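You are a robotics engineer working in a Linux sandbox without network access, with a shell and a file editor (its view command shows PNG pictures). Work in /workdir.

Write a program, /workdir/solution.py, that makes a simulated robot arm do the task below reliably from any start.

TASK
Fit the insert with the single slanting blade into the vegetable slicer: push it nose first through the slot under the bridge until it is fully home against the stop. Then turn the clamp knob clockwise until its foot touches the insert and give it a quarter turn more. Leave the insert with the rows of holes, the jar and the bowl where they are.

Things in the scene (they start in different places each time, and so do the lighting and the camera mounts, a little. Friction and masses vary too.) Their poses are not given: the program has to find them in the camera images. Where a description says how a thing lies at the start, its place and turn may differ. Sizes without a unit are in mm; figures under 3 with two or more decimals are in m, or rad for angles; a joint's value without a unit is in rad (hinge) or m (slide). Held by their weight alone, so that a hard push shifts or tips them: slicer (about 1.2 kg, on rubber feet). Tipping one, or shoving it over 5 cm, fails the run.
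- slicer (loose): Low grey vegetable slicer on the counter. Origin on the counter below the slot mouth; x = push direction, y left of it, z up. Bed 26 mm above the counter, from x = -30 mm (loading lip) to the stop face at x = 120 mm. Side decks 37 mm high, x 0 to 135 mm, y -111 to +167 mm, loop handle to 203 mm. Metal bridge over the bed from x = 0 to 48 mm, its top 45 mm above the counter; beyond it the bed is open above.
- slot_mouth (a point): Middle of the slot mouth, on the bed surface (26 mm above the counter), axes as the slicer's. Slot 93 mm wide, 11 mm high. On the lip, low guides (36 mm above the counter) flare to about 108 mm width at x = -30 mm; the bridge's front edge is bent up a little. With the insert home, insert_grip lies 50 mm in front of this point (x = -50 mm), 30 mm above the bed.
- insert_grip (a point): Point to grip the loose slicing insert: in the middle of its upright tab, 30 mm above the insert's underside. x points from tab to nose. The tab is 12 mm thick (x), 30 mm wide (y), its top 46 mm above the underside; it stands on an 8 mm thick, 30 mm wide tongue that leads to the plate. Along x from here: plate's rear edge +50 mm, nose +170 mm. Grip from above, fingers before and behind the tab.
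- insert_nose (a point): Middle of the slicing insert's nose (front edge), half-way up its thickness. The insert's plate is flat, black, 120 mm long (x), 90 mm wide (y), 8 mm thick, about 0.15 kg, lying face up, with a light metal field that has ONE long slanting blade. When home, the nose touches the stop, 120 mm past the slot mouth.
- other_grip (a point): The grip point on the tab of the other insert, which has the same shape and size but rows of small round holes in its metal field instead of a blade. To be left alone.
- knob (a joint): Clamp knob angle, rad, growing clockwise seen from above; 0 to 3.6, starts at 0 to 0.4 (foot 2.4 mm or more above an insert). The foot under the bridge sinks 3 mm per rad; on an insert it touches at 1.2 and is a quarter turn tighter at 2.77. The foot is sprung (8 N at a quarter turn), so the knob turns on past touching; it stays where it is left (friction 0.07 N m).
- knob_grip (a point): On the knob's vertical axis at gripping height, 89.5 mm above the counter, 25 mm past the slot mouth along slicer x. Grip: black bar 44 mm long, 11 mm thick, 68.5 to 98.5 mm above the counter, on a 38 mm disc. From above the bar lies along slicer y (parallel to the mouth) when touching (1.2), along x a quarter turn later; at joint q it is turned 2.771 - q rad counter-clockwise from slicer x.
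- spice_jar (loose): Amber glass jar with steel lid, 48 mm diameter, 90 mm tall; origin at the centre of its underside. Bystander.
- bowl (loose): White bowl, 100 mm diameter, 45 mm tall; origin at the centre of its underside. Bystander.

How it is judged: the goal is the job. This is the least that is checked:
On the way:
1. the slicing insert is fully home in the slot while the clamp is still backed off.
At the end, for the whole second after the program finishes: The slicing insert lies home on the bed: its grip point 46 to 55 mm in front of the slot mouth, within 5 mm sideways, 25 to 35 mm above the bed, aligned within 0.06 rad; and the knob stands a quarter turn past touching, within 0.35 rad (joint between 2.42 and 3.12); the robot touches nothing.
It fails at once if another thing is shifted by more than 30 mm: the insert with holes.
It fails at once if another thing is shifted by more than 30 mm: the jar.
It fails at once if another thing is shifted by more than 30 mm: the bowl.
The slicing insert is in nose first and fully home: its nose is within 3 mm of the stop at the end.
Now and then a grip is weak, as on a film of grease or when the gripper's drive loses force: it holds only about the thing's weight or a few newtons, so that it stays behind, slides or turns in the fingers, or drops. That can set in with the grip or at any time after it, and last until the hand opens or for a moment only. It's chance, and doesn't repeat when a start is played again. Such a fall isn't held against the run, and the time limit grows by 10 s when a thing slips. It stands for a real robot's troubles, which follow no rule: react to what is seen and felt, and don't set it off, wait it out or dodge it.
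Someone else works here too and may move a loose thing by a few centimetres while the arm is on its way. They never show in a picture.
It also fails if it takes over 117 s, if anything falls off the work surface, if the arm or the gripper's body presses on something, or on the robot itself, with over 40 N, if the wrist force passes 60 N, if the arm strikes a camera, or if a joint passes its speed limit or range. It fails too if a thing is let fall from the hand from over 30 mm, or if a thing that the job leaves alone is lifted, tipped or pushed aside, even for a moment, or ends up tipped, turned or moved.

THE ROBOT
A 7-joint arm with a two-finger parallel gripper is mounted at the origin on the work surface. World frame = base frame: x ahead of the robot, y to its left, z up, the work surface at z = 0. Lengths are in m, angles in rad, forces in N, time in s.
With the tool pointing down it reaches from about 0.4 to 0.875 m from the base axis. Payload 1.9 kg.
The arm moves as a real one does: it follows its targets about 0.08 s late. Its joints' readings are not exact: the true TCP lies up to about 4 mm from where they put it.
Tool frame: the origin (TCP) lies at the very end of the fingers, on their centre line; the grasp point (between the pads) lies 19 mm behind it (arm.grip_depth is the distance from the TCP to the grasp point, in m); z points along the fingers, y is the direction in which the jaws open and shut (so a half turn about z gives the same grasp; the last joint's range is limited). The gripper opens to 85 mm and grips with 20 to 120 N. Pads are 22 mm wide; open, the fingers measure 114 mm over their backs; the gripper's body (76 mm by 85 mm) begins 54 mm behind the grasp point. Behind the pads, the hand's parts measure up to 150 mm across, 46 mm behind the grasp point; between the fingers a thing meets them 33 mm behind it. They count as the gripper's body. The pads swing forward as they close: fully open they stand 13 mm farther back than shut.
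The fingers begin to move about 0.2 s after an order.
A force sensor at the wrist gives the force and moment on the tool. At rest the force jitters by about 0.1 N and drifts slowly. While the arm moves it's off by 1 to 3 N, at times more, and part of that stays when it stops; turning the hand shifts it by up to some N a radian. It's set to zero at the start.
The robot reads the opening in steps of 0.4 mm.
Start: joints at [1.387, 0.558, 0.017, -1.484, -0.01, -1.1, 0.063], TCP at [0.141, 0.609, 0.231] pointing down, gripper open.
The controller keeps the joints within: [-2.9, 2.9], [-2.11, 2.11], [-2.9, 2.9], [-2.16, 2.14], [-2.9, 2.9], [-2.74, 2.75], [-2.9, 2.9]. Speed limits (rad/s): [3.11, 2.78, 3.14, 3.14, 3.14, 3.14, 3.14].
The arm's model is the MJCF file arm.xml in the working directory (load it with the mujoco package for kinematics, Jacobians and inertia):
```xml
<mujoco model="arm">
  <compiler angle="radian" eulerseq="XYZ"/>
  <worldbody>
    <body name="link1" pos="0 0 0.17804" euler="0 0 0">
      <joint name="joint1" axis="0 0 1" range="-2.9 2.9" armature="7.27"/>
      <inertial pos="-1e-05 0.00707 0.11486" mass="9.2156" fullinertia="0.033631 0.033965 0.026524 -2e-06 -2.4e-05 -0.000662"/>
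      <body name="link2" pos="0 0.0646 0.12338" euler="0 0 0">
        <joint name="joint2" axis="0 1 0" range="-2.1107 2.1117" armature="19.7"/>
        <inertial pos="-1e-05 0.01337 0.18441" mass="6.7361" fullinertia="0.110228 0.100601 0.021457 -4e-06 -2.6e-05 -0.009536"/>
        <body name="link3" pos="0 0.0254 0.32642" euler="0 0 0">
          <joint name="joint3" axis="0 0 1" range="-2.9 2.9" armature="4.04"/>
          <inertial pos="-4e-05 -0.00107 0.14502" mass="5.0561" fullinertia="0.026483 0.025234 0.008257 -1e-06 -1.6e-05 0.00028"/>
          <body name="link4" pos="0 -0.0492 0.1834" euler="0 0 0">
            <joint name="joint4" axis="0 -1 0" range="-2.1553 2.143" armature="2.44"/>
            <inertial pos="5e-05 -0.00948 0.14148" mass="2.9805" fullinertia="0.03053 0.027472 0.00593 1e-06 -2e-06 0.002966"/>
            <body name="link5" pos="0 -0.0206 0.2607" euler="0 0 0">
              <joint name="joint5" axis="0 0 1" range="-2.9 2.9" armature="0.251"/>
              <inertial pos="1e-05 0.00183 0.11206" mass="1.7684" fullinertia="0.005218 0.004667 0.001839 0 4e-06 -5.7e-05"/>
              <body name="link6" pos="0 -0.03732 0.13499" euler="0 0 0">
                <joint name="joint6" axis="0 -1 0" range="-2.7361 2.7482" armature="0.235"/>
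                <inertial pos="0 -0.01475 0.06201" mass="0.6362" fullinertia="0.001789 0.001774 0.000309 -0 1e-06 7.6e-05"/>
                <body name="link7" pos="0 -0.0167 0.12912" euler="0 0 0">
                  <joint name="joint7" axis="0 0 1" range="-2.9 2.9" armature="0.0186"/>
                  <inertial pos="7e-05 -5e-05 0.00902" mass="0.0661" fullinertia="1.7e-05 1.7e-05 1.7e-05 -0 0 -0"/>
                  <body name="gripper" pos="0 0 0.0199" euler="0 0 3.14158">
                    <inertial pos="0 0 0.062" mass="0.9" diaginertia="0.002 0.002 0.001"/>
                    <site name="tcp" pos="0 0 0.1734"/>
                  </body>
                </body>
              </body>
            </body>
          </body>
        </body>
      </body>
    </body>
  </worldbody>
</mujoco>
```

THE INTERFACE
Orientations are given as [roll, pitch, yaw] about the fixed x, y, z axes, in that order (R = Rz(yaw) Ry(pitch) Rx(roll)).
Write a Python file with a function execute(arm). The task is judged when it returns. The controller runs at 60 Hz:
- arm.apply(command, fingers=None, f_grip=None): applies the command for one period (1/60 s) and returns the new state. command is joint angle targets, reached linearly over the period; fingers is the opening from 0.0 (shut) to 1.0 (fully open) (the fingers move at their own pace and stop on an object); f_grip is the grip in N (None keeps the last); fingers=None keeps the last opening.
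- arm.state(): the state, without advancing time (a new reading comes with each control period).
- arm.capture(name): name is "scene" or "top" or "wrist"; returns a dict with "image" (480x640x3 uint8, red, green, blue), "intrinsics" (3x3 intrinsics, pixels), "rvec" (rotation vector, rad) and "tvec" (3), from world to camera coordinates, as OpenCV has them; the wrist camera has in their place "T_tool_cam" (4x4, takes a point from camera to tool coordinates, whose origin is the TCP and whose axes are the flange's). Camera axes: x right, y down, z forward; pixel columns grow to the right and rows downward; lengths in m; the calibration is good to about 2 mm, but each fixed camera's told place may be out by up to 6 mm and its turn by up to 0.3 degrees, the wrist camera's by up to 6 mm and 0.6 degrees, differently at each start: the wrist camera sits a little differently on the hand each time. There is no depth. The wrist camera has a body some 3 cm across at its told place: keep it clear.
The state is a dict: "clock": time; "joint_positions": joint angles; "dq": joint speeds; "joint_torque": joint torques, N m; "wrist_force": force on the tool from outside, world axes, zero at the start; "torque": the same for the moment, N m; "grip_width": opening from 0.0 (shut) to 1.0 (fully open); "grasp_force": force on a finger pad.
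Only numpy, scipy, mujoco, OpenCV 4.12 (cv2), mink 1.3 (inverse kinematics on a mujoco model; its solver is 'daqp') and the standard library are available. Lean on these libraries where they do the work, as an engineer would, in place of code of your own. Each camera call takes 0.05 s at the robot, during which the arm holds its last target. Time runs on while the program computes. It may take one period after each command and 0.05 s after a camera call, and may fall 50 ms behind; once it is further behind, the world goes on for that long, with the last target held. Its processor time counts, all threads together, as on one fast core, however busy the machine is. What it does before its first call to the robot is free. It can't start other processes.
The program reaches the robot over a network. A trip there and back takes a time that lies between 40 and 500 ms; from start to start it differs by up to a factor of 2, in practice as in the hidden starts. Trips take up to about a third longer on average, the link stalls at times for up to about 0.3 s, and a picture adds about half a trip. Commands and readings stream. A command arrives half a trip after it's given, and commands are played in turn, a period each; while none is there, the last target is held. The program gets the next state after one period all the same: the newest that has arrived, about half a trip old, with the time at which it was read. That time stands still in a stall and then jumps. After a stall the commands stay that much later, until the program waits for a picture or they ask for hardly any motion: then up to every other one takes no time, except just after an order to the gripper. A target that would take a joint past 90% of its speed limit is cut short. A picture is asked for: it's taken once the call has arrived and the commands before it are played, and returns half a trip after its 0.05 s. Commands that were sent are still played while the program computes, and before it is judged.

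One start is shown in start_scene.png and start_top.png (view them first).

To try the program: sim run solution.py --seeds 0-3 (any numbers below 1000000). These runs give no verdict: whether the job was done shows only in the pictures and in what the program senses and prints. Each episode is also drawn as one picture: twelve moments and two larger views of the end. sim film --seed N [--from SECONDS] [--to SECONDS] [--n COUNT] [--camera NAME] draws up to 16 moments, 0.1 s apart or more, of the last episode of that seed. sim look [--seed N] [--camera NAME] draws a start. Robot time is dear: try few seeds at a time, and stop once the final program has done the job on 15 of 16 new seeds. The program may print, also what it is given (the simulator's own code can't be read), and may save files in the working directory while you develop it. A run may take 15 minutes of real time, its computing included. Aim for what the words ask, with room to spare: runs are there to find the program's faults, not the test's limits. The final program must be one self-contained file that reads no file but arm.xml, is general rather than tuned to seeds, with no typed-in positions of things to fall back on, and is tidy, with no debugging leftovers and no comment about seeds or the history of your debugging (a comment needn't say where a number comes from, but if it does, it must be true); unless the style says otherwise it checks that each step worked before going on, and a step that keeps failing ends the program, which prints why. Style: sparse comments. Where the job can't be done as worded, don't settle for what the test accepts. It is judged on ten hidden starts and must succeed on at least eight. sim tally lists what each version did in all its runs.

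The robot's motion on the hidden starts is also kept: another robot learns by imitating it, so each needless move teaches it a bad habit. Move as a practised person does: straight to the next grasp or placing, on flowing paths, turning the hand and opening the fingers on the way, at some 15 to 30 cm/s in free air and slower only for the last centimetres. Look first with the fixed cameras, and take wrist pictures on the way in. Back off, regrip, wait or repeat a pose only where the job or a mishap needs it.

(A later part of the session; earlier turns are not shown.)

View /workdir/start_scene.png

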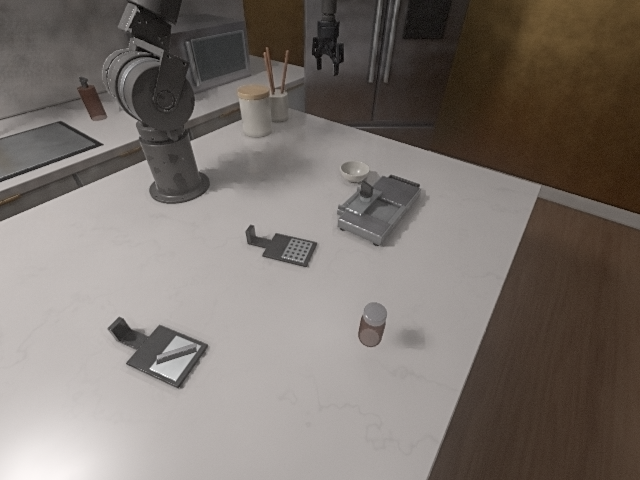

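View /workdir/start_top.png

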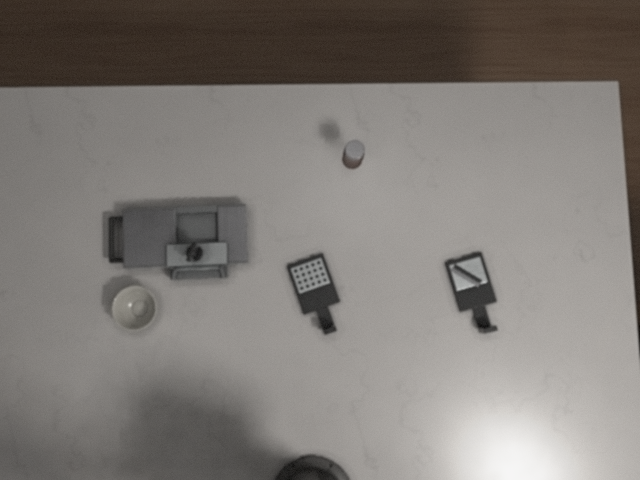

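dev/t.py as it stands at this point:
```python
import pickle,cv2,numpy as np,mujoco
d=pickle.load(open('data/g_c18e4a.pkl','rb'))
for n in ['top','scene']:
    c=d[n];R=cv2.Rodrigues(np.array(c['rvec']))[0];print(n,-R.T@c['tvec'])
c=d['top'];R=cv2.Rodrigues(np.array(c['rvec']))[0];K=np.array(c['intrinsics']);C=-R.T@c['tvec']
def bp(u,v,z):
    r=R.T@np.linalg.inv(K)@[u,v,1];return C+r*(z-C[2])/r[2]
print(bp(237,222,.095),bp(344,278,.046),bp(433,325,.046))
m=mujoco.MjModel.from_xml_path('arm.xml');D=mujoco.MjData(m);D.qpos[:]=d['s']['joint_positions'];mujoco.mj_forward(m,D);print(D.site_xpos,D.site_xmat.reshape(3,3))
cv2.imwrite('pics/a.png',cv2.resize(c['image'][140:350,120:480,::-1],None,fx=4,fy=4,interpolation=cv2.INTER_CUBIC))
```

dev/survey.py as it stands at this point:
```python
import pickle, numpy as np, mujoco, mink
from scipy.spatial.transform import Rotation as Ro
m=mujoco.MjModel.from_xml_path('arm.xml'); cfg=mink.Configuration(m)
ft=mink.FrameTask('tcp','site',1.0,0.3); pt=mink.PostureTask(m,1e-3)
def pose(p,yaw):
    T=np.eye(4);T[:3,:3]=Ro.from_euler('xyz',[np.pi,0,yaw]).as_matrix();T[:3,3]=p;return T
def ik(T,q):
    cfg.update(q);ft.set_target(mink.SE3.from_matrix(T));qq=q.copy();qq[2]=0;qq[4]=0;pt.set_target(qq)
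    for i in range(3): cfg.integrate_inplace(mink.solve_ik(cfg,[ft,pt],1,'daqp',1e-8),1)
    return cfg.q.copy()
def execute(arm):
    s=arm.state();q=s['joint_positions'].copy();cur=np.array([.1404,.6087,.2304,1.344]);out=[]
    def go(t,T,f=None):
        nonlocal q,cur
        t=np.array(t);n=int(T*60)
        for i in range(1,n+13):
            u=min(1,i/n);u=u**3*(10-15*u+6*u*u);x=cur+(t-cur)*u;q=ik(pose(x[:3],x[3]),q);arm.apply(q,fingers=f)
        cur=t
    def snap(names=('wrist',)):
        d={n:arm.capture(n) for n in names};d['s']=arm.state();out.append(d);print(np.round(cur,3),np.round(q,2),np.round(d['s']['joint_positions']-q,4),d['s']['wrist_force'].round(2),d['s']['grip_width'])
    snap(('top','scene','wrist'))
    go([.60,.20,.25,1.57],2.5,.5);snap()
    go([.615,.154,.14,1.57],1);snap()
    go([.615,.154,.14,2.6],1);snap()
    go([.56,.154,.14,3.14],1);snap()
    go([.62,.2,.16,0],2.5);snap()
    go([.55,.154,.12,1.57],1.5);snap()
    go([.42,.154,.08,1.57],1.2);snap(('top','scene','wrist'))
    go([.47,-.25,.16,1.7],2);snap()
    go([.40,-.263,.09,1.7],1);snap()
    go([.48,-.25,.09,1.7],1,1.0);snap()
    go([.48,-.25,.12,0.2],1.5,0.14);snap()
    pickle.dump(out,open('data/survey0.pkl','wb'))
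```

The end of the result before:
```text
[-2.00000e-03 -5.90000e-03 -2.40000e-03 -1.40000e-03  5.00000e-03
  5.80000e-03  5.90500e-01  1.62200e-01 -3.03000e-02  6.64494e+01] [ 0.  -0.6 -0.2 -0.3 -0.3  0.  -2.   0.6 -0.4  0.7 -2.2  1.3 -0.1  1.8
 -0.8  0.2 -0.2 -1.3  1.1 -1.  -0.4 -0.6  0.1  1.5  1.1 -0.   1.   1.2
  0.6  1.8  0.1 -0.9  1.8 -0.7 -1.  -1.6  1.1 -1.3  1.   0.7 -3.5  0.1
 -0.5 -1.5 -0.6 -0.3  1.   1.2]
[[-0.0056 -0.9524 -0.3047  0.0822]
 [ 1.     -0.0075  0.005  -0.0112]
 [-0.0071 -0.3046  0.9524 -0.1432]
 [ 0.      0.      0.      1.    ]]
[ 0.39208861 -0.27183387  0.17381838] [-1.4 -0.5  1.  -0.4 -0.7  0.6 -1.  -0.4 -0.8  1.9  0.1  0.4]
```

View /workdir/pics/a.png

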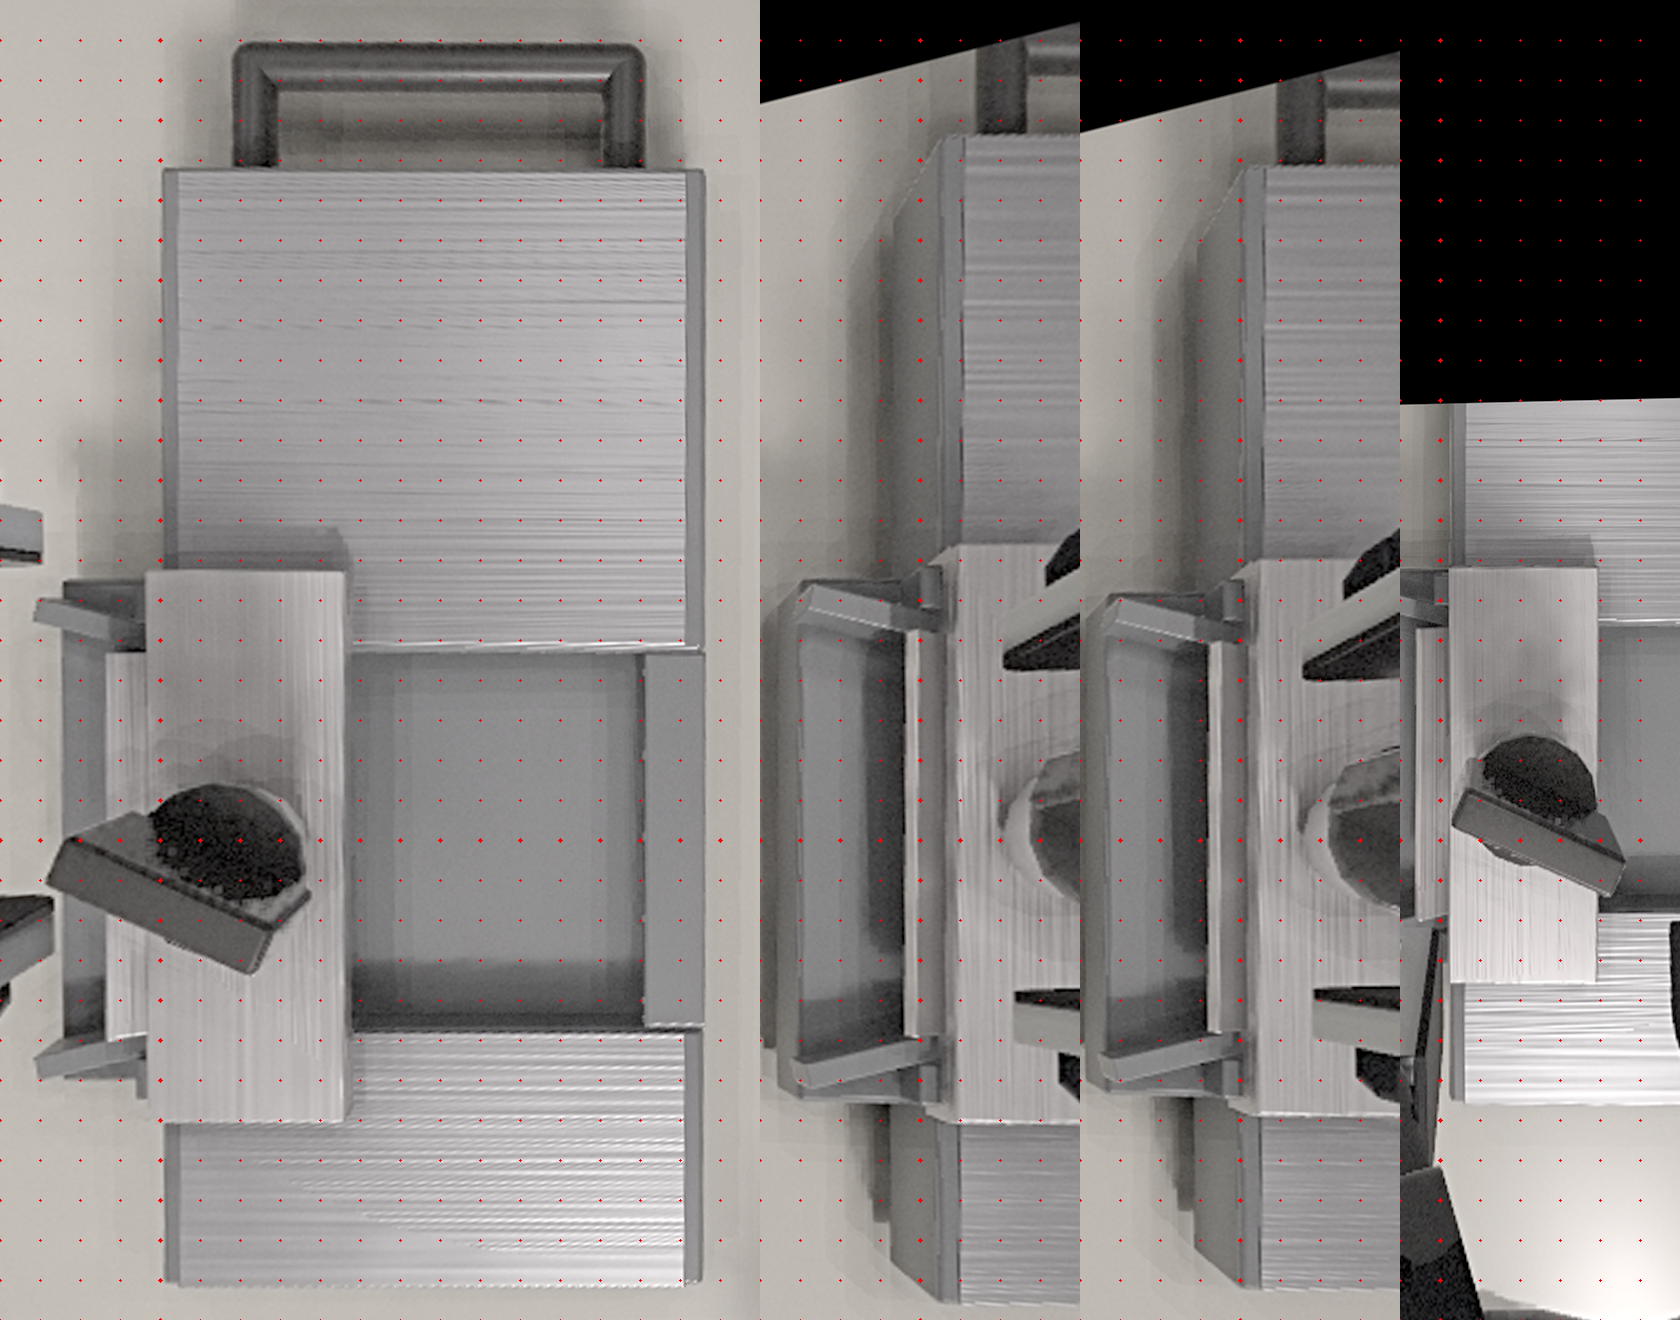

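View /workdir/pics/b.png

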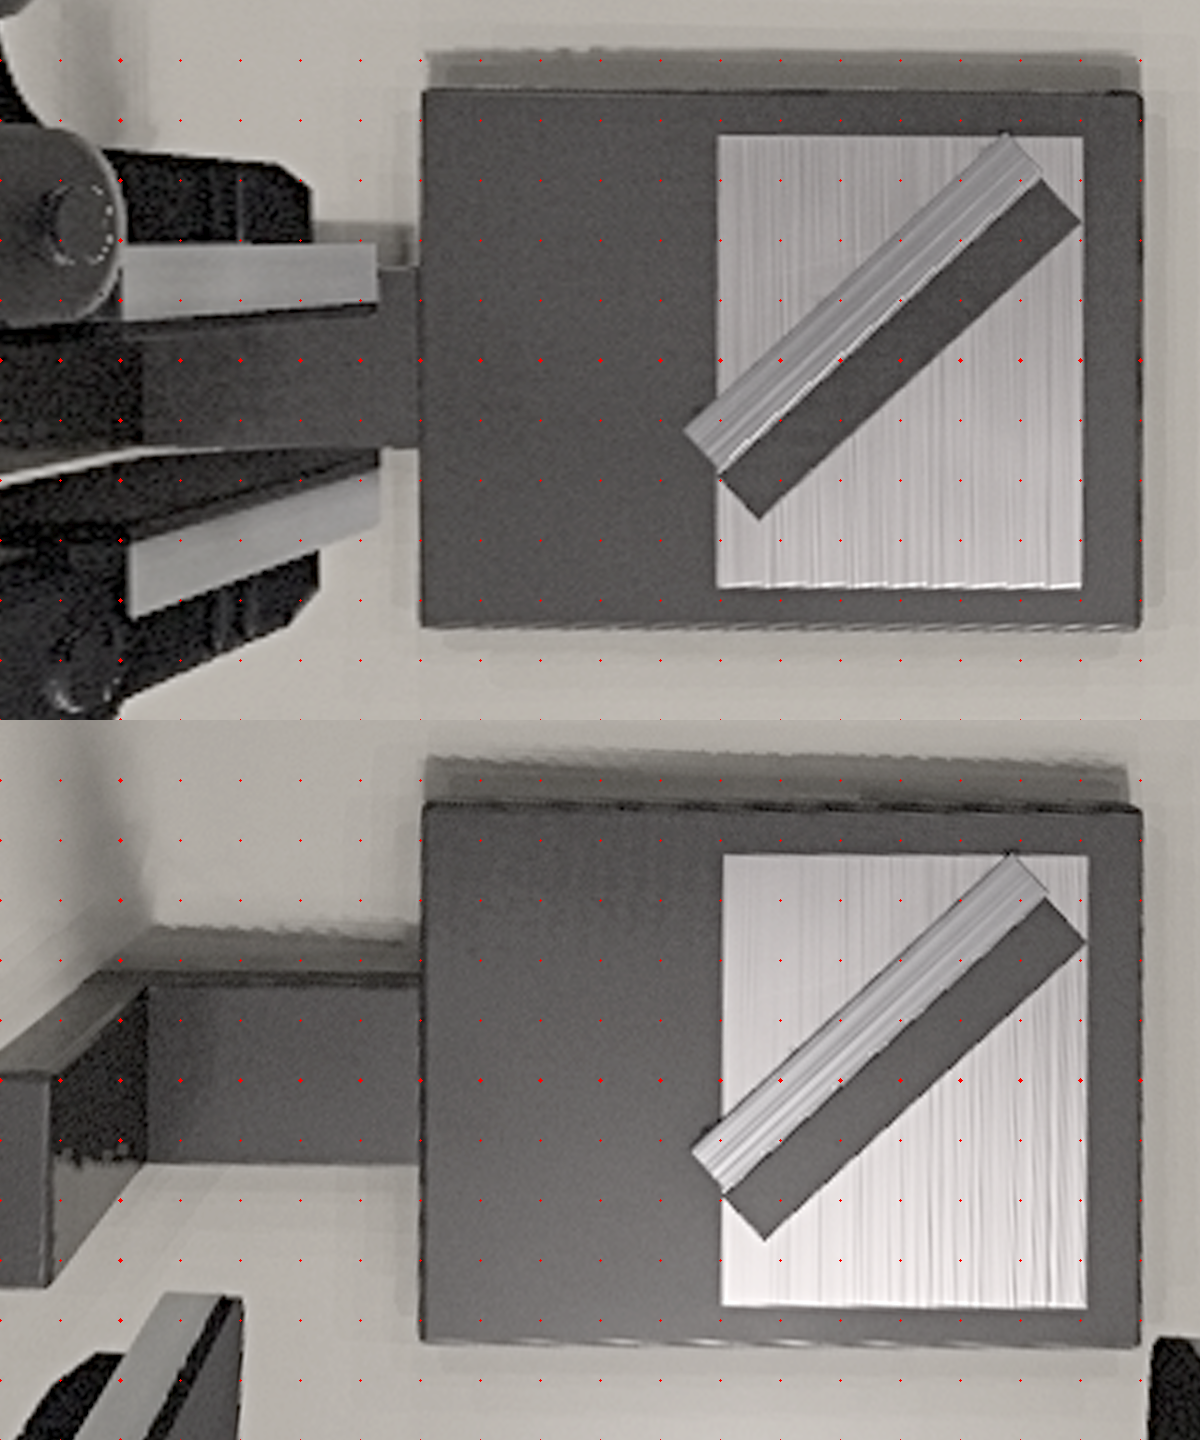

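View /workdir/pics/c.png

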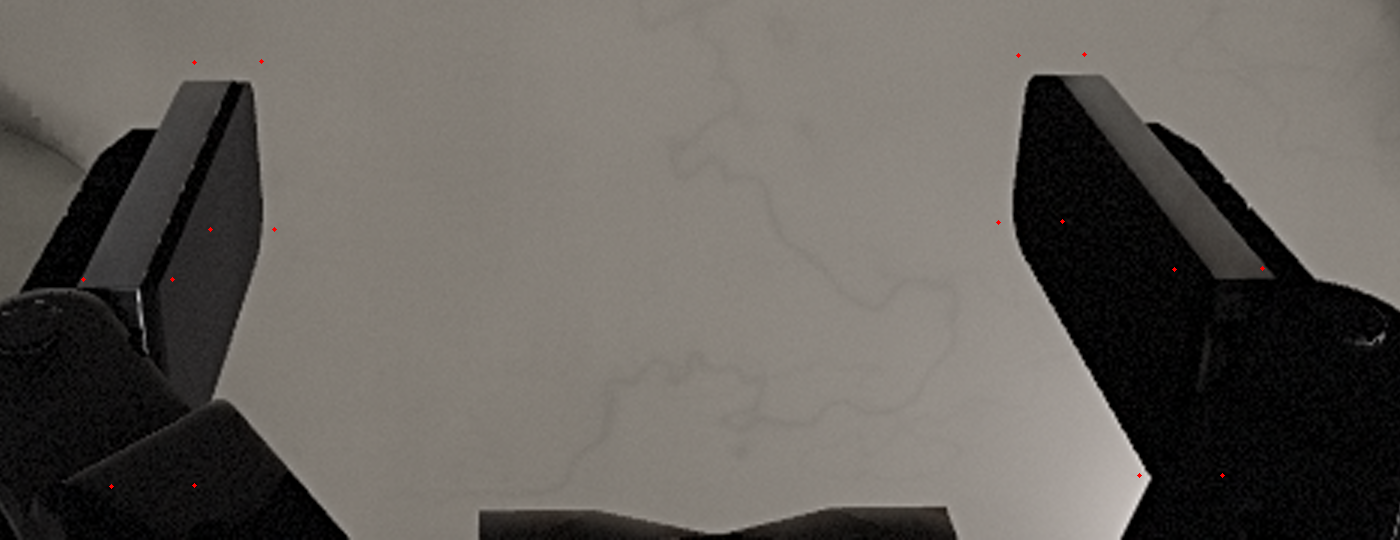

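```bash
cd /workdir; cat > dev/p1.py <<'E'
"""Fit the slicing insert into the slicer and clamp it with the knob."""
import cv2
import mink
import mujoco
import numpy as np
from scipy.interpolate import CubicSpline
from scipy.spatial.transform import Rotation

cv2.setNumThreads(1)

MM = 1e-3
DT = 1 / 60


class Failure(Exception):
    pass


# ---------------------------------------------------------------- frames

def frame(p=(0, 0, 0), yaw=0.0, pitch=0.0, roll=0.0):
    T = np.eye(4)
    T[:3, :3] = Rotation.from_euler("xyz", [roll, pitch, yaw]).as_matrix()
    T[:3, 3] = p
    return T


def twist(x):
    T = np.eye(4)
    T[:3, :3] = Rotation.from_rotvec(x[3:]).as_matrix()
    T[:3, 3] = x[:3]
    return T


def offset(A, B):
    """Translation and rotation vector of B in the frame A."""
    D = inv(A) @ B
    return np.r_[D[:3, 3], Rotation.from_matrix(D[:3, :3]).as_rotvec()]


def place(T, points):
    return np.asarray(points) @ T[:3, :3].T + T[:3, 3]


def heading(T):
    return np.arctan2(T[1, 0], T[0, 0])


inv = np.linalg.inv


# ---------------------------------------------------------------- shapes (mm)

def box(x0, x1, y0, y1, z0, z1):
    return np.array([[x0, y0, z0], [x1, y1, z1]]) * MM


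def corners(b):
    return np.array([[x, y, z] for x in b[:, 0] for y in b[:, 1] for z in b[:, 2]])


def chain(points, z, closed=True):
    p = [np.array([x, y, z]) * MM for x, y in points]
    return list(zip(p, p[1:] + p[:closed]))


def rim(x0, x1, y0, y1, z):
    return chain([(x0, y0), (x1, y0), (x1, y1), (x0, y1)], z)


def circle(radius, z):
    turn = np.linspace(0, 2 * np.pi, 12, endpoint=False)
    return chain(radius * np.c_[np.cos(turn), np.sin(turn)], z)


def outline(b, eye):
    """The edges of a box that form its silhouette from the point eye."""
    facing = np.array([eye < b[0], eye > b[1]])
    edges = []
    for k in range(3):
        i, j = (k + 1) % 3, (k + 2) % 3
        for u, v in np.ndindex(2, 2):
            if facing[u, i] != facing[v, j]:
                ends = b.copy()
                ends[:, i], ends[:, j] = b[u, i], b[v, j]
                edges.append(ends)
    return edges


def sample(edges, step):
    points, tangents = [], []
    for a, b in edges:
        length = np.linalg.norm(b - a)
        n = max(1, round(length / step))
        points.append(a + np.outer((np.arange(n) + 0.5) / n, b - a))
        tangents.append(np.tile((b - a) / length, (n, 1)))
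    return np.vstack(points), np.vstack(tangents)


def hidden(points, eye, boxes):
    ray = eye - points + 1e-9
    blocked = np.zeros(len(points), bool)
    for lo, hi in boxes:
        t0, t1 = (lo - points) / ray, (hi - points) / ray
        enter = np.maximum(np.minimum(t0, t1).max(1), 0)
        leave = np.minimum(np.maximum(t0, t1).min(1), 1)
        blocked |= leave - enter > 0.002
    return blocked


class Shape:
    """Fixed lines, plus solids whose silhouettes count as edges, plus boxes that only hide."""

    def __init__(self, lines, solids=(), screens=(), level=0.0, step=3 * MM):
        self.lines, self.solids, self.screens = list(lines), list(solids), list(screens)
        self.level, self.step = level, step

    def edges(self, eye):
        lines = self.lines + [e for b in self.solids for e in outline(b, eye)]
        points, tangents = sample(lines, self.step)
        seen = ~hidden(points, eye, self.solids + self.screens)
        for b in self.solids:
            touching = ((points > b[0] - 1e-6) & (points < b[1] + 1e-6)).all(1)
            for c in self.solids:
                if c is not b:
                    seen &= ~(touching & ((points > c[0] - 1e-6) & (points < c[1] + 1e-6)).all(1))
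        return points[seen], tangents[seen]


# The insert's frame lies on its underside, below the middle of the tab.
NOSE = 170 * MM
TAB = box(-6, 6, -15, 15, 8, 46)
INSERT_BODY = [box(50, 170, -45, 45, 0, 8), box(-6, 50, -15, 15, 0, 8), TAB]
FIELD = rim(100, 160.5, -37.5, 37.5, 8.3)
BLADE = chain([(100, -19), (106.5, -26.5), (160, 23), (153.5, 30.3)], 8.4)
INSERT = Shape(FIELD + BLADE, INSERT_BODY, level=8 * MM)
PLAN = chain([(0, 15), (50, 15), (50, 45), (170, 45), (170, -45), (50, -45), (50, -15), (0, -15)], 8, False)
ANY_INSERT = Shape(PLAN + FIELD, level=8 * MM)

BED, STOP = 26 * MM, 120 * MM
KNOB_AXIS = np.array([25, 0, 0]) * MM
BRIDGE = box(0, 48, -66.5, 66.5, 37, 45)
SLICER = Shape(
    rim(0, 135, -111, 167, 37) + rim(0, 48, -66.5, 66.5, 45)
    + chain([(48, 46.5), (120, 46.5), (120, -46.5), (48, -46.5)], 37, False),
    screens=[BRIDGE, box(3, 47, -20, 20, 60, 98.5)], level=40 * MM, step=4 * MM)
KNOB = Shape(circle(19, 66), [box(-22, 22, -5.5, 5.5, 68.5, 98.5)], level=98.5 * MM, step=1.5 * MM)
KNOB_TOP = Shape(rim(-22, 22, -5.5, 5.5, 98.5), level=98.5 * MM, step=1.5 * MM)
JAR_LID = Shape(circle(24, 90), level=90 * MM)


def pads(width):
    """The finger pads in the tool frame at an opening in mm."""
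    tip = np.sqrt(57.5 ** 2 - (width / 2 - 5.5) ** 2) - 57.24
    y = width / 2
    return [box(-11, 11, y, y + 7.5, tip - 37.5, tip), box(-11, 11, -y - 7.5, -y, tip - 37.5, tip)]


# ---------------------------------------------------------------- vision

class View:
    """A picture with its camera pose and a mask of the pixels that the robot leaves free."""

    def __init__(self, shot, pose):
        self.colour = shot["image"]
        self.grey = np.sqrt(cv2.cvtColor(self.colour, cv2.COLOR_RGB2GRAY).astype(np.float32) / 255)
        self.K = np.array(shot["intrinsics"])
        self.pose = pose
        self.free = np.zeros(self.grey.shape, np.uint8)
        self.free[4:-4, 4:-4] = 1

    def project(self, points):
        p = place(inv(self.pose), points) @ self.K.T
        return p[..., :2] / np.maximum(p[..., 2:], 0.01)

    def cover(self, points):
        hull = cv2.convexHull(self.project(points).round().astype(np.int32))
        cv2.fillConvexPoly(self.free, hull, 0)

    def read(self, image, uv, mode=cv2.INTER_LINEAR):
        return cv2.remap(image, uv.astype(np.float32), None, mode)


def search(view, shape, centre, half, yaws, cell, count=1):
    """Best level poses of a shape within half of centre, by matching edge directions in a plan view."""
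    points, tangents = sample(shape.lines, cell / 2)
    middle = (points.min(0) + points.max(0)) / 2 * [1, 1, 0]
    points = points - middle
    r = int(np.linalg.norm(points[:, :2], axis=1).max() / cell) + 2
    nx, ny = (np.broadcast_to(half, 2) / cell).astype(int) + r
    xs, ys = np.meshgrid(np.arange(-2 * nx, 2 * nx + 1), np.arange(-2 * ny, 2 * ny + 1))
    origin = np.r_[centre[:2], shape.level] + place(frame(yaw=np.mean(yaws)), middle)
    uv = view.project(origin + np.dstack([xs, ys, 0 * xs]) * cell / 2)
    plan = cv2.GaussianBlur(view.read(view.grey, uv), (0, 0), 1.2)[::2, ::2]
    free = cv2.erode(view.read(view.free, uv, cv2.INTER_NEAREST), np.ones((7, 7)))[::2, ::2]
    g = cv2.Sobel(plan, -1, 1, 0) + 1j * cv2.Sobel(plan, -1, 0, 1)
    field = free * g ** 2 / (np.abs(g) ** 2 + 0.12 ** 2)
    field = np.dstack([field.real, field.imag]).astype(np.float32)
    scores = []
    for yaw in yaws:
        R = frame(yaw=yaw)
        col, row = (place(R, points)[:, :2] / cell + r).round().astype(int).T
        t = place(R, tangents)
        normal = (t[:, 1] - 1j * t[:, 0]) ** 2
        template = np.zeros((2 * r + 1, 2 * r + 1, 2), np.float32)
        np.add.at(template, (row, col), np.c_[normal.real, normal.imag] / len(points))
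        scores.append(cv2.matchTemplate(field, template, cv2.TM_CCORR))
    scores = np.array(scores)
    found = []
    for _ in range(count):
        k, row, col = np.unravel_index(scores.argmax(), scores.shape)
        p = origin * [1, 1, 0] + np.array([col + r - nx, row + r - ny, 0]) * cell
        found.append((frame(p, yaws[k]) @ frame(-middle), scores[k, row, col]))
        gap = int(0.06 / cell)
        scores[:, max(row - gap, 0):row + gap, max(col - gap, 0):col + gap] = -1
    return found


def match_edges(view, shape, T, reach):
    """For each visible edge point: pixels to the image edge across it, that edge's strength, and the Jacobian."""
    points, tangents = shape.edges(place(inv(T), view.pose[:3, 3]))
    uv = view.project(place(T, points))
    along = view.project(place(T, points + tangents * 1e-4)) - uv
    along /= np.linalg.norm(along, axis=1, keepdims=True) + 1e-12
    normal = along[:, ::-1] * [1, -1]
    keep = view.read(view.free, uv[None], cv2.INTER_NEAREST)[0] > 0
    if keep.sum() < 8:
        return np.zeros(0), np.zeros(0), np.zeros((0, 6))
    points, uv, along, normal = points[keep], uv[keep], along[keep], normal[keep]
    steps = np.arange(-2 * reach - 3, 2 * reach + 4) / 2
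    line = uv[:, None] + steps[:, None] * normal[:, None]
    profile = sum(view.read(view.grey, line + k * along[:, None]) for k in (-2, -1, 0, 1, 2)) / 5
    slope = np.abs(profile[:, 4:] + profile[:, 3:-1] - profile[:, 1:-3] - profile[:, :-4]) / 3
    before, here, after = slope[:, :-2], slope[:, 1:-1], slope[:, 2:]
    steps = steps[3:-3]
    merit = np.sqrt(here) * (here >= before) * (here >= after) * np.exp(-0.7 * (steps / reach) ** 2)
    best = np.arange(len(uv)), merit.argmax(1)
    a, b, c = before[best], here[best], after[best]
    miss = steps[best[1]] + 0.25 * np.clip((c - a) / (2 * b - a - c + 1e-6), -1, 1)
    to_camera = inv(view.pose) @ T
    p = place(to_camera, points)
    row = np.c_[normal, -(normal * p[:, :2]).sum(1) / p[:, 2]] * view.K[0, 0] / p[:, 2:] @ to_camera[:3, :3]
    return miss, b * (merit[best] > 0), np.c_[row, np.cross(points, row)]


def fit(view, shape, T, spread, reaches=(6, 4, 3, 2, 2)):
    """Refine a pose on the image edges, within spread of T. Also returns the share of edge points that agree."""
    start, stiffness, agree = T, np.diag(1 / np.square(spread)), 0.0
    for reach in reaches:
        miss, strength, J = match_edges(view, shape, T, reach)
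        if not len(miss):
            return start, 0.0
        drift, x = offset(start, T), np.zeros(6)
        for scale in np.geomspace(reach, max(reach / 5, 0.5), 5):
            w = 0.3 * np.minimum(strength / 0.04, 1) ** 2 / (1 + ((miss - J @ x) / scale) ** 2) ** 2
            x = np.linalg.solve(J.T * w @ J + stiffness, J.T @ (w * miss) - stiffness @ drift)
        T = T @ twist(x)
        agree = np.mean((np.abs(miss - J @ x) < 1.2) & (strength > 0.012))
    return T, agree


LEVEL = np.array([0.01, 0.01, 1e-5, 1e-5, 1e-5, 0.1])
NEAR_LEVEL = np.array([0.01, 0.01, 0.003, 0.004, 0.004, 0.1])
LOOSE = np.array([0.01, 0.01, 0.01, 0.1, 0.1, 0.1])


def calibrate_wrist(shot, width):
    """The wrist camera's true place on the hand, from the outline of the pads."""
    told = np.array(shot["T_tool_cam"])
    view, lines = View(shot, np.eye(4)), []
    for side, pad in zip((1, -1), pads(width)):
        y, tip = np.abs(pad[:, 1]).min() / MM, pad[1, 2] / MM
        ends = [[(11, y + 1.5, tip), (11, y + 7, tip)], [(9, y, tip), (-8, y, tip)],
                [(-11, y, tip - 4), (-11, y, tip - 26)], [(11, y + 7.5, tip - 1), (11, y + 7.5, tip - 8)]]
        lines += list(np.array(ends) * [MM, side * MM, MM])
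    shape = Shape([place(inv(told), e) for e in lines], step=0.7 * MM)
    spread = np.r_[[4 * MM] * 3, [0.005] * 3]
    starts = [frame([x, y, 0]) for x in (-4 * MM, 0, 4 * MM) for y in (-4 * MM, 0, 4 * MM)]
    T, agree = max((fit(view, shape, T, spread, (12, 8, 4, 2)) for T in starts), key=lambda f: f[1])
    return told @ inv(T), agree
E
cat > dev/util.py <<'E'
import sys,pickle,time,glob
sys.path.insert(0,'/workdir/dev');sys.path.insert(0,'/workdir')
import numpy as np,cv2,mujoco
np.set_printoptions(precision=4,suppress=True,linewidth=160)
_m=mujoco.MjModel.from_xml_path('arm.xml');_D=mujoco.MjData(_m)
def fk(q):
    _D.qpos[:]=q;mujoco.mj_kinematics(_m,_D);T=np.eye(4);T[:3,:3]=_D.site_xmat.reshape(3,3);T[:3,3]=_D.site_xpos[0];return T
def campose(c):
    T=np.eye(4);T[:3,:3]=cv2.Rodrigues(np.array(c['rvec']))[0];T[:3,3]=c['tvec'];return np.linalg.inv(T)
def draw(view,items,f=2,crop=False):
    im=cv2.resize((255*(view.colour/255.)**.7).astype('u1')*np.where(view.free[...,None],1,.6),None,fx=f,fy=f,interpolation=cv2.INTER_CUBIC).clip(0,255).astype('u1')
    al=[]
    for sh,T in items:
        p,_=sh.edges((np.linalg.inv(T)@view.pose)[:3,3]);uv=(view.project(p@T[:3,:3].T+T[:3,3])+.5)*f-.5;al.append(uv)
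        for u in uv: cv2.circle(im,tuple((u*8).round().astype(int)),6,(255,0,0),-1,cv2.LINE_AA,3)
    return np.ascontiguousarray(im[:,:,::-1])
def show(T): 
    from scipy.spatial.transform import Rotation
    return np.r_[T[:3,3]*1e3,Rotation.from_matrix(T[:3,:3]).as_euler('xyz')*1e3].round(1)
E
cat > dev/t.py <<'E'
from util import *
from p1 import *
o=pickle.load(open('data/survey0.pkl','rb'))
told=np.array(o[0]['wrist']['T_tool_cam'])
for i in range(12):
    t=time.time();M,a=calibrate_wrist(o[i]['wrist'],o[i]['s']['grip_width']*85);print(i,round(o[i]['s']['grip_width'],2),offset(told,M)*1e3,a,time.time()-t)
for i in range(22,27):
    M,a=calibrate_wrist(dict(o[0]['wrist'],image=cv2.imread(f'pics/look_{i}.png')[:,:,::-1].copy()),85);print(offset(told,M)*1e3,a)
M,a=calibrate_wrist(o[0]['wrist'],85)
v=View(o[0]['top'],campose(o[0]['top']))
t=time.time();S,s=search(v,SLICER,[.6,0],[.3,.55],np.arange(-1.5,1.55,.06),.004)[0];print(time.time()-t,s)
S,a=fit(v,SLICER,S,LEVEL,(3,2,2));print('top',show(S),a)
t=time.time();f=search(v,ANY_INSERT,[.5,0],[.3,.55],np.arange(-3.1,3.1,.1),.004,4);print(time.time()-t)
for T,s in f:
    T,a=fit(v,INSERT,T,LEVEL,(3,2,2));print(show(T),s,a)
    if T[1,3]<-.2 and s>.4: I=T
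ims=[]
for i in range(1,12):
    if i==7: continue
    v=View(o[i]['wrist'],fk(o[i]['s']['joint_positions'])@M)
    sh,T=(SLICER,S) if i<7 else (INSERT,I)
    T,a=fit(v,sh,T,NEAR_LEVEL*[1,1,2,3,3,1],(12,8,5,3,2,2));print(i,show(T),a);it=[(sh,T)]
    if i<7:
        Kn,a=fit(v,KNOB,T@frame(KNOB_AXIS,-.45),LEVEL*[1,1,1,1,1,3],(12,8,5,3,2,2));print('    knob',offset(T,Kn)*1e3,show(Kn),a);it.append((KNOB,Kn))
    ims.append(draw(v,it,1))
cv2.imwrite('pics/m.png',np.vstack([np.hstack(ims[i*3:i*3+3]) for i in range(3)]))
E
python dev/t.py
```

View /workdir/pics/m.png

```text
0 1.0 [-1.4433 -4.6633  1.2223  1.9277  1.8071  3.3037] 0.7534246575342466 0.10356307029724121
1 0.5 [-1.3653 -4.3329  1.2681  0.9748  0.6258  0.9075] 0.821917808219178 0.13758301734924316
2 0.5 [-1.4394 -4.6888  1.6127  1.3739  1.4002  2.3314] 0.8013698630136986 0.13618183135986328
3 0.5 [-1.3564 -4.3095  1.5827  0.9981  0.8091  1.6868] 0.8013698630136986 0.1443190574645996
4 0.5 [-1.408  -4.3101  1.2315  0.1009  0.9013  1.693 ] 0.8356164383561644 0.12424325942993164
5 0.5 [-1.2766 -6.7297  1.1226  0.7914  0.6585  0.206 ] 0.7671232876712328 0.06908583641052246
6 0.5 [-1.152  -6.7722  1.3086  0.7865 -0.1523  0.4506] 0.8287671232876712 0.07182097434997559
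7 0.5 [-1.1789 -6.6011  1.1031  1.6711 -0.0177  0.4576] 0.7465753424657534 0.07758808135986328
8 0.5 [-1.1565 -6.6166  1.289   1.6746 -0.0633  0.5372] 0.7328767123287672 0.07009267807006836
9 0.5 [-1.4238 -4.4556  1.3187  1.1975  1.0792  1.4297] 0.7328767123287672 0.06986212730407715
10 1.0 [-1.463  -4.7208  1.265   1.1095  1.9517  3.5559] 0.7534246575342466 0.06951093673706055
11 0.14 [-0.7978 -2.6878  6.2464  2.0627  0.0844  0.3212] 0.8767123287671232 0.06815719604492188
[ 4.5534 -3.6844  0.8126  1.6166  0.8228  1.2828] 0.7534246575342466
[ 0.056  -5.2633 -1.1783  1.0248 -2.9075 -5.4636] 0.7465753424657534
[ 0.342  -1.5873  3.2047  0.5777  0.6475  0.1555] 0.7534246575342466
[ 0.5586  0.9533 -3.4408 -0.2113  0.2713  2.4192] 0.7123287671232876
[-1.079   2.1516 -0.8796  0.8052  1.9799  6.5472] 0.7602739726027398
1.6101081371307373 0.70261395
top [595.4 158.3  -0.   -0.    0.  -44.8] 0.8840579710144928
1.8945708274841309
[ 487.5  -59.4   -0.    -0.     0.  -392.6] 0.8249074 0.8360655737704918
[ 392.  -268.6   -0.     0.     0.   147.1] 0.78445995 0.8263305322128851
[ 730.  -158.8    0.    -0.    -0.  2757.6] 0.45776254 0.5070028011204482
[  649.2  -230.      0.      0.     -0.  -2992.7] 0.4548545 0.4173669467787115
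1 [590.1 160.6  -3.8  -4.8  -2.9 -30.7] 0.8973607038123167
    knob [  25.0651   -0.3428    0.        0.        0.     -469.7372] [ 615.1  159.5   -3.7   -3.    -4.8 -500.4] 0.8780487804878049
2 [589.8 160.7  -1.6  -4.    4.1 -29.5] 0.8902439024390244
    knob [  24.4688   -0.9898    0.       -0.       -0.     -459.2524] [ 614.2  159.    -1.7   -5.4    1.8 -488.8] 0.759493670886076
3 [591.6 161.4  -2.6  -0.6   2.7 -29.6] 0.7917981072555205
    knob [  24.7974    0.3892    0.       -0.        0.     -408.5115] [ 616.4  161.    -2.7   -1.7    2.2 -438.1] 0.8531073446327684
4 [597.1 161.6  -2.5  -2.9  -8.3 -32.2] 0.6034985422740525
    knob [  19.215     0.1301   -0.        0.       -0.     -395.117 ] [ 616.3  161.1   -2.3    0.5   -8.8 -427.4] 0.6928104575163399
5 [590.  163.2  -1.7   2.6   0.7 -29.8] 0.801948051948052
    knob [  24.4291   -1.0218   -0.        0.        0.     -362.347 ] [ 614.4  161.4   -1.7    2.2    1.6 -392.2] 0.6959459459459459
6 [590.2 160.2   3.4  -4.7  -2.9 -18.5] 0.6192660550458715
    knob [  24.387     0.4305   -0.        0.       -0.     -461.4001] [ 614.5  160.2    3.4   -2.9   -4.7 -479.9] 0.7906976744186046
8 [  649.3  -228.3    -3.8    -0.8     2.1 -2970. ] 0.3848314606741573
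9 [  650.2  -228.3    -3.1    -0.3     6.2 -2971.9] 0.5677966101694916
10 [  649.1  -228.6    -3.3    -2.1     2.7 -2969.9] 0.46006389776357826
11 [  647.1  -227.2    -2.5    -1.9     0.5 -2970.6] 0.5088967971530249
```

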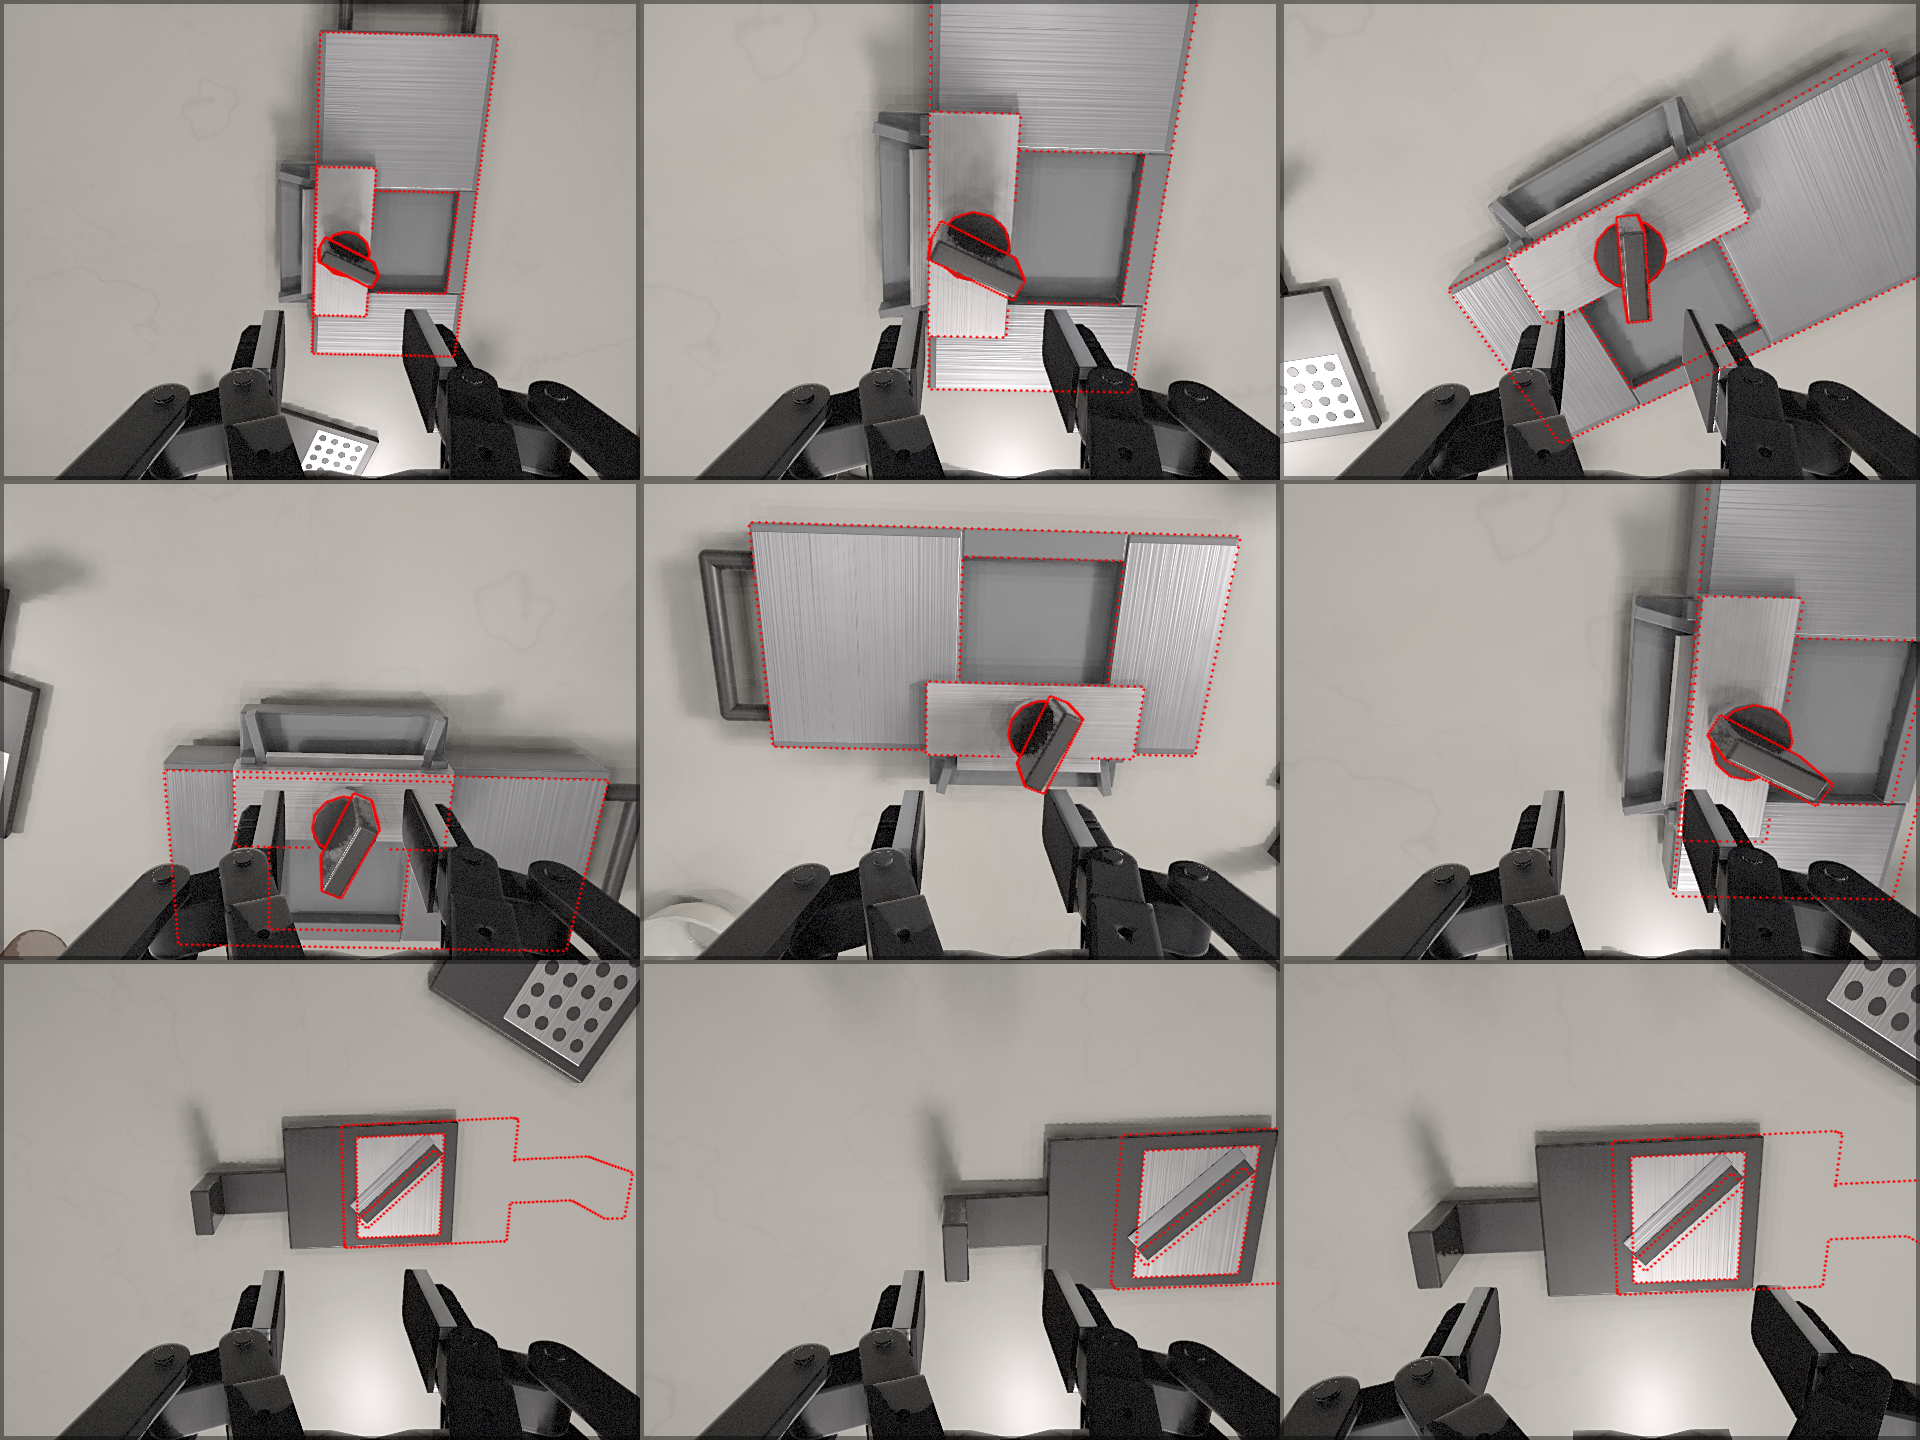

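```bash
cd /workdir; cat > dev/t.py <<'E'
from util import *
from p1 import *
o=pickle.load(open('data/survey0.pkl','rb'))
ims=[]
for i in (0,7,9):
    w=o[i]['s']['grip_width']*85;M,a=calibrate_wrist(o[i]['wrist'],w);v=View(o[i]['wrist'],M)
    sh=Shape([e for p in pads(w) for e in outline(p,M[:3,3])],step=.002)
    im=draw(v,[(sh,np.eye(4))],6);r=[]
    for p in pads(w)[::-1]:
        u=v.project(p.mean(0))*6;r.append(im[int(u[1])-290:int(u[1])+230,int(u[0])-330:int(u[0])+330])
    ims.append(np.hstack(r))
cv2.imwrite('pics/m.png',np.vstack(ims))
E
python dev/t.py
```

View /workdir/pics/m.png

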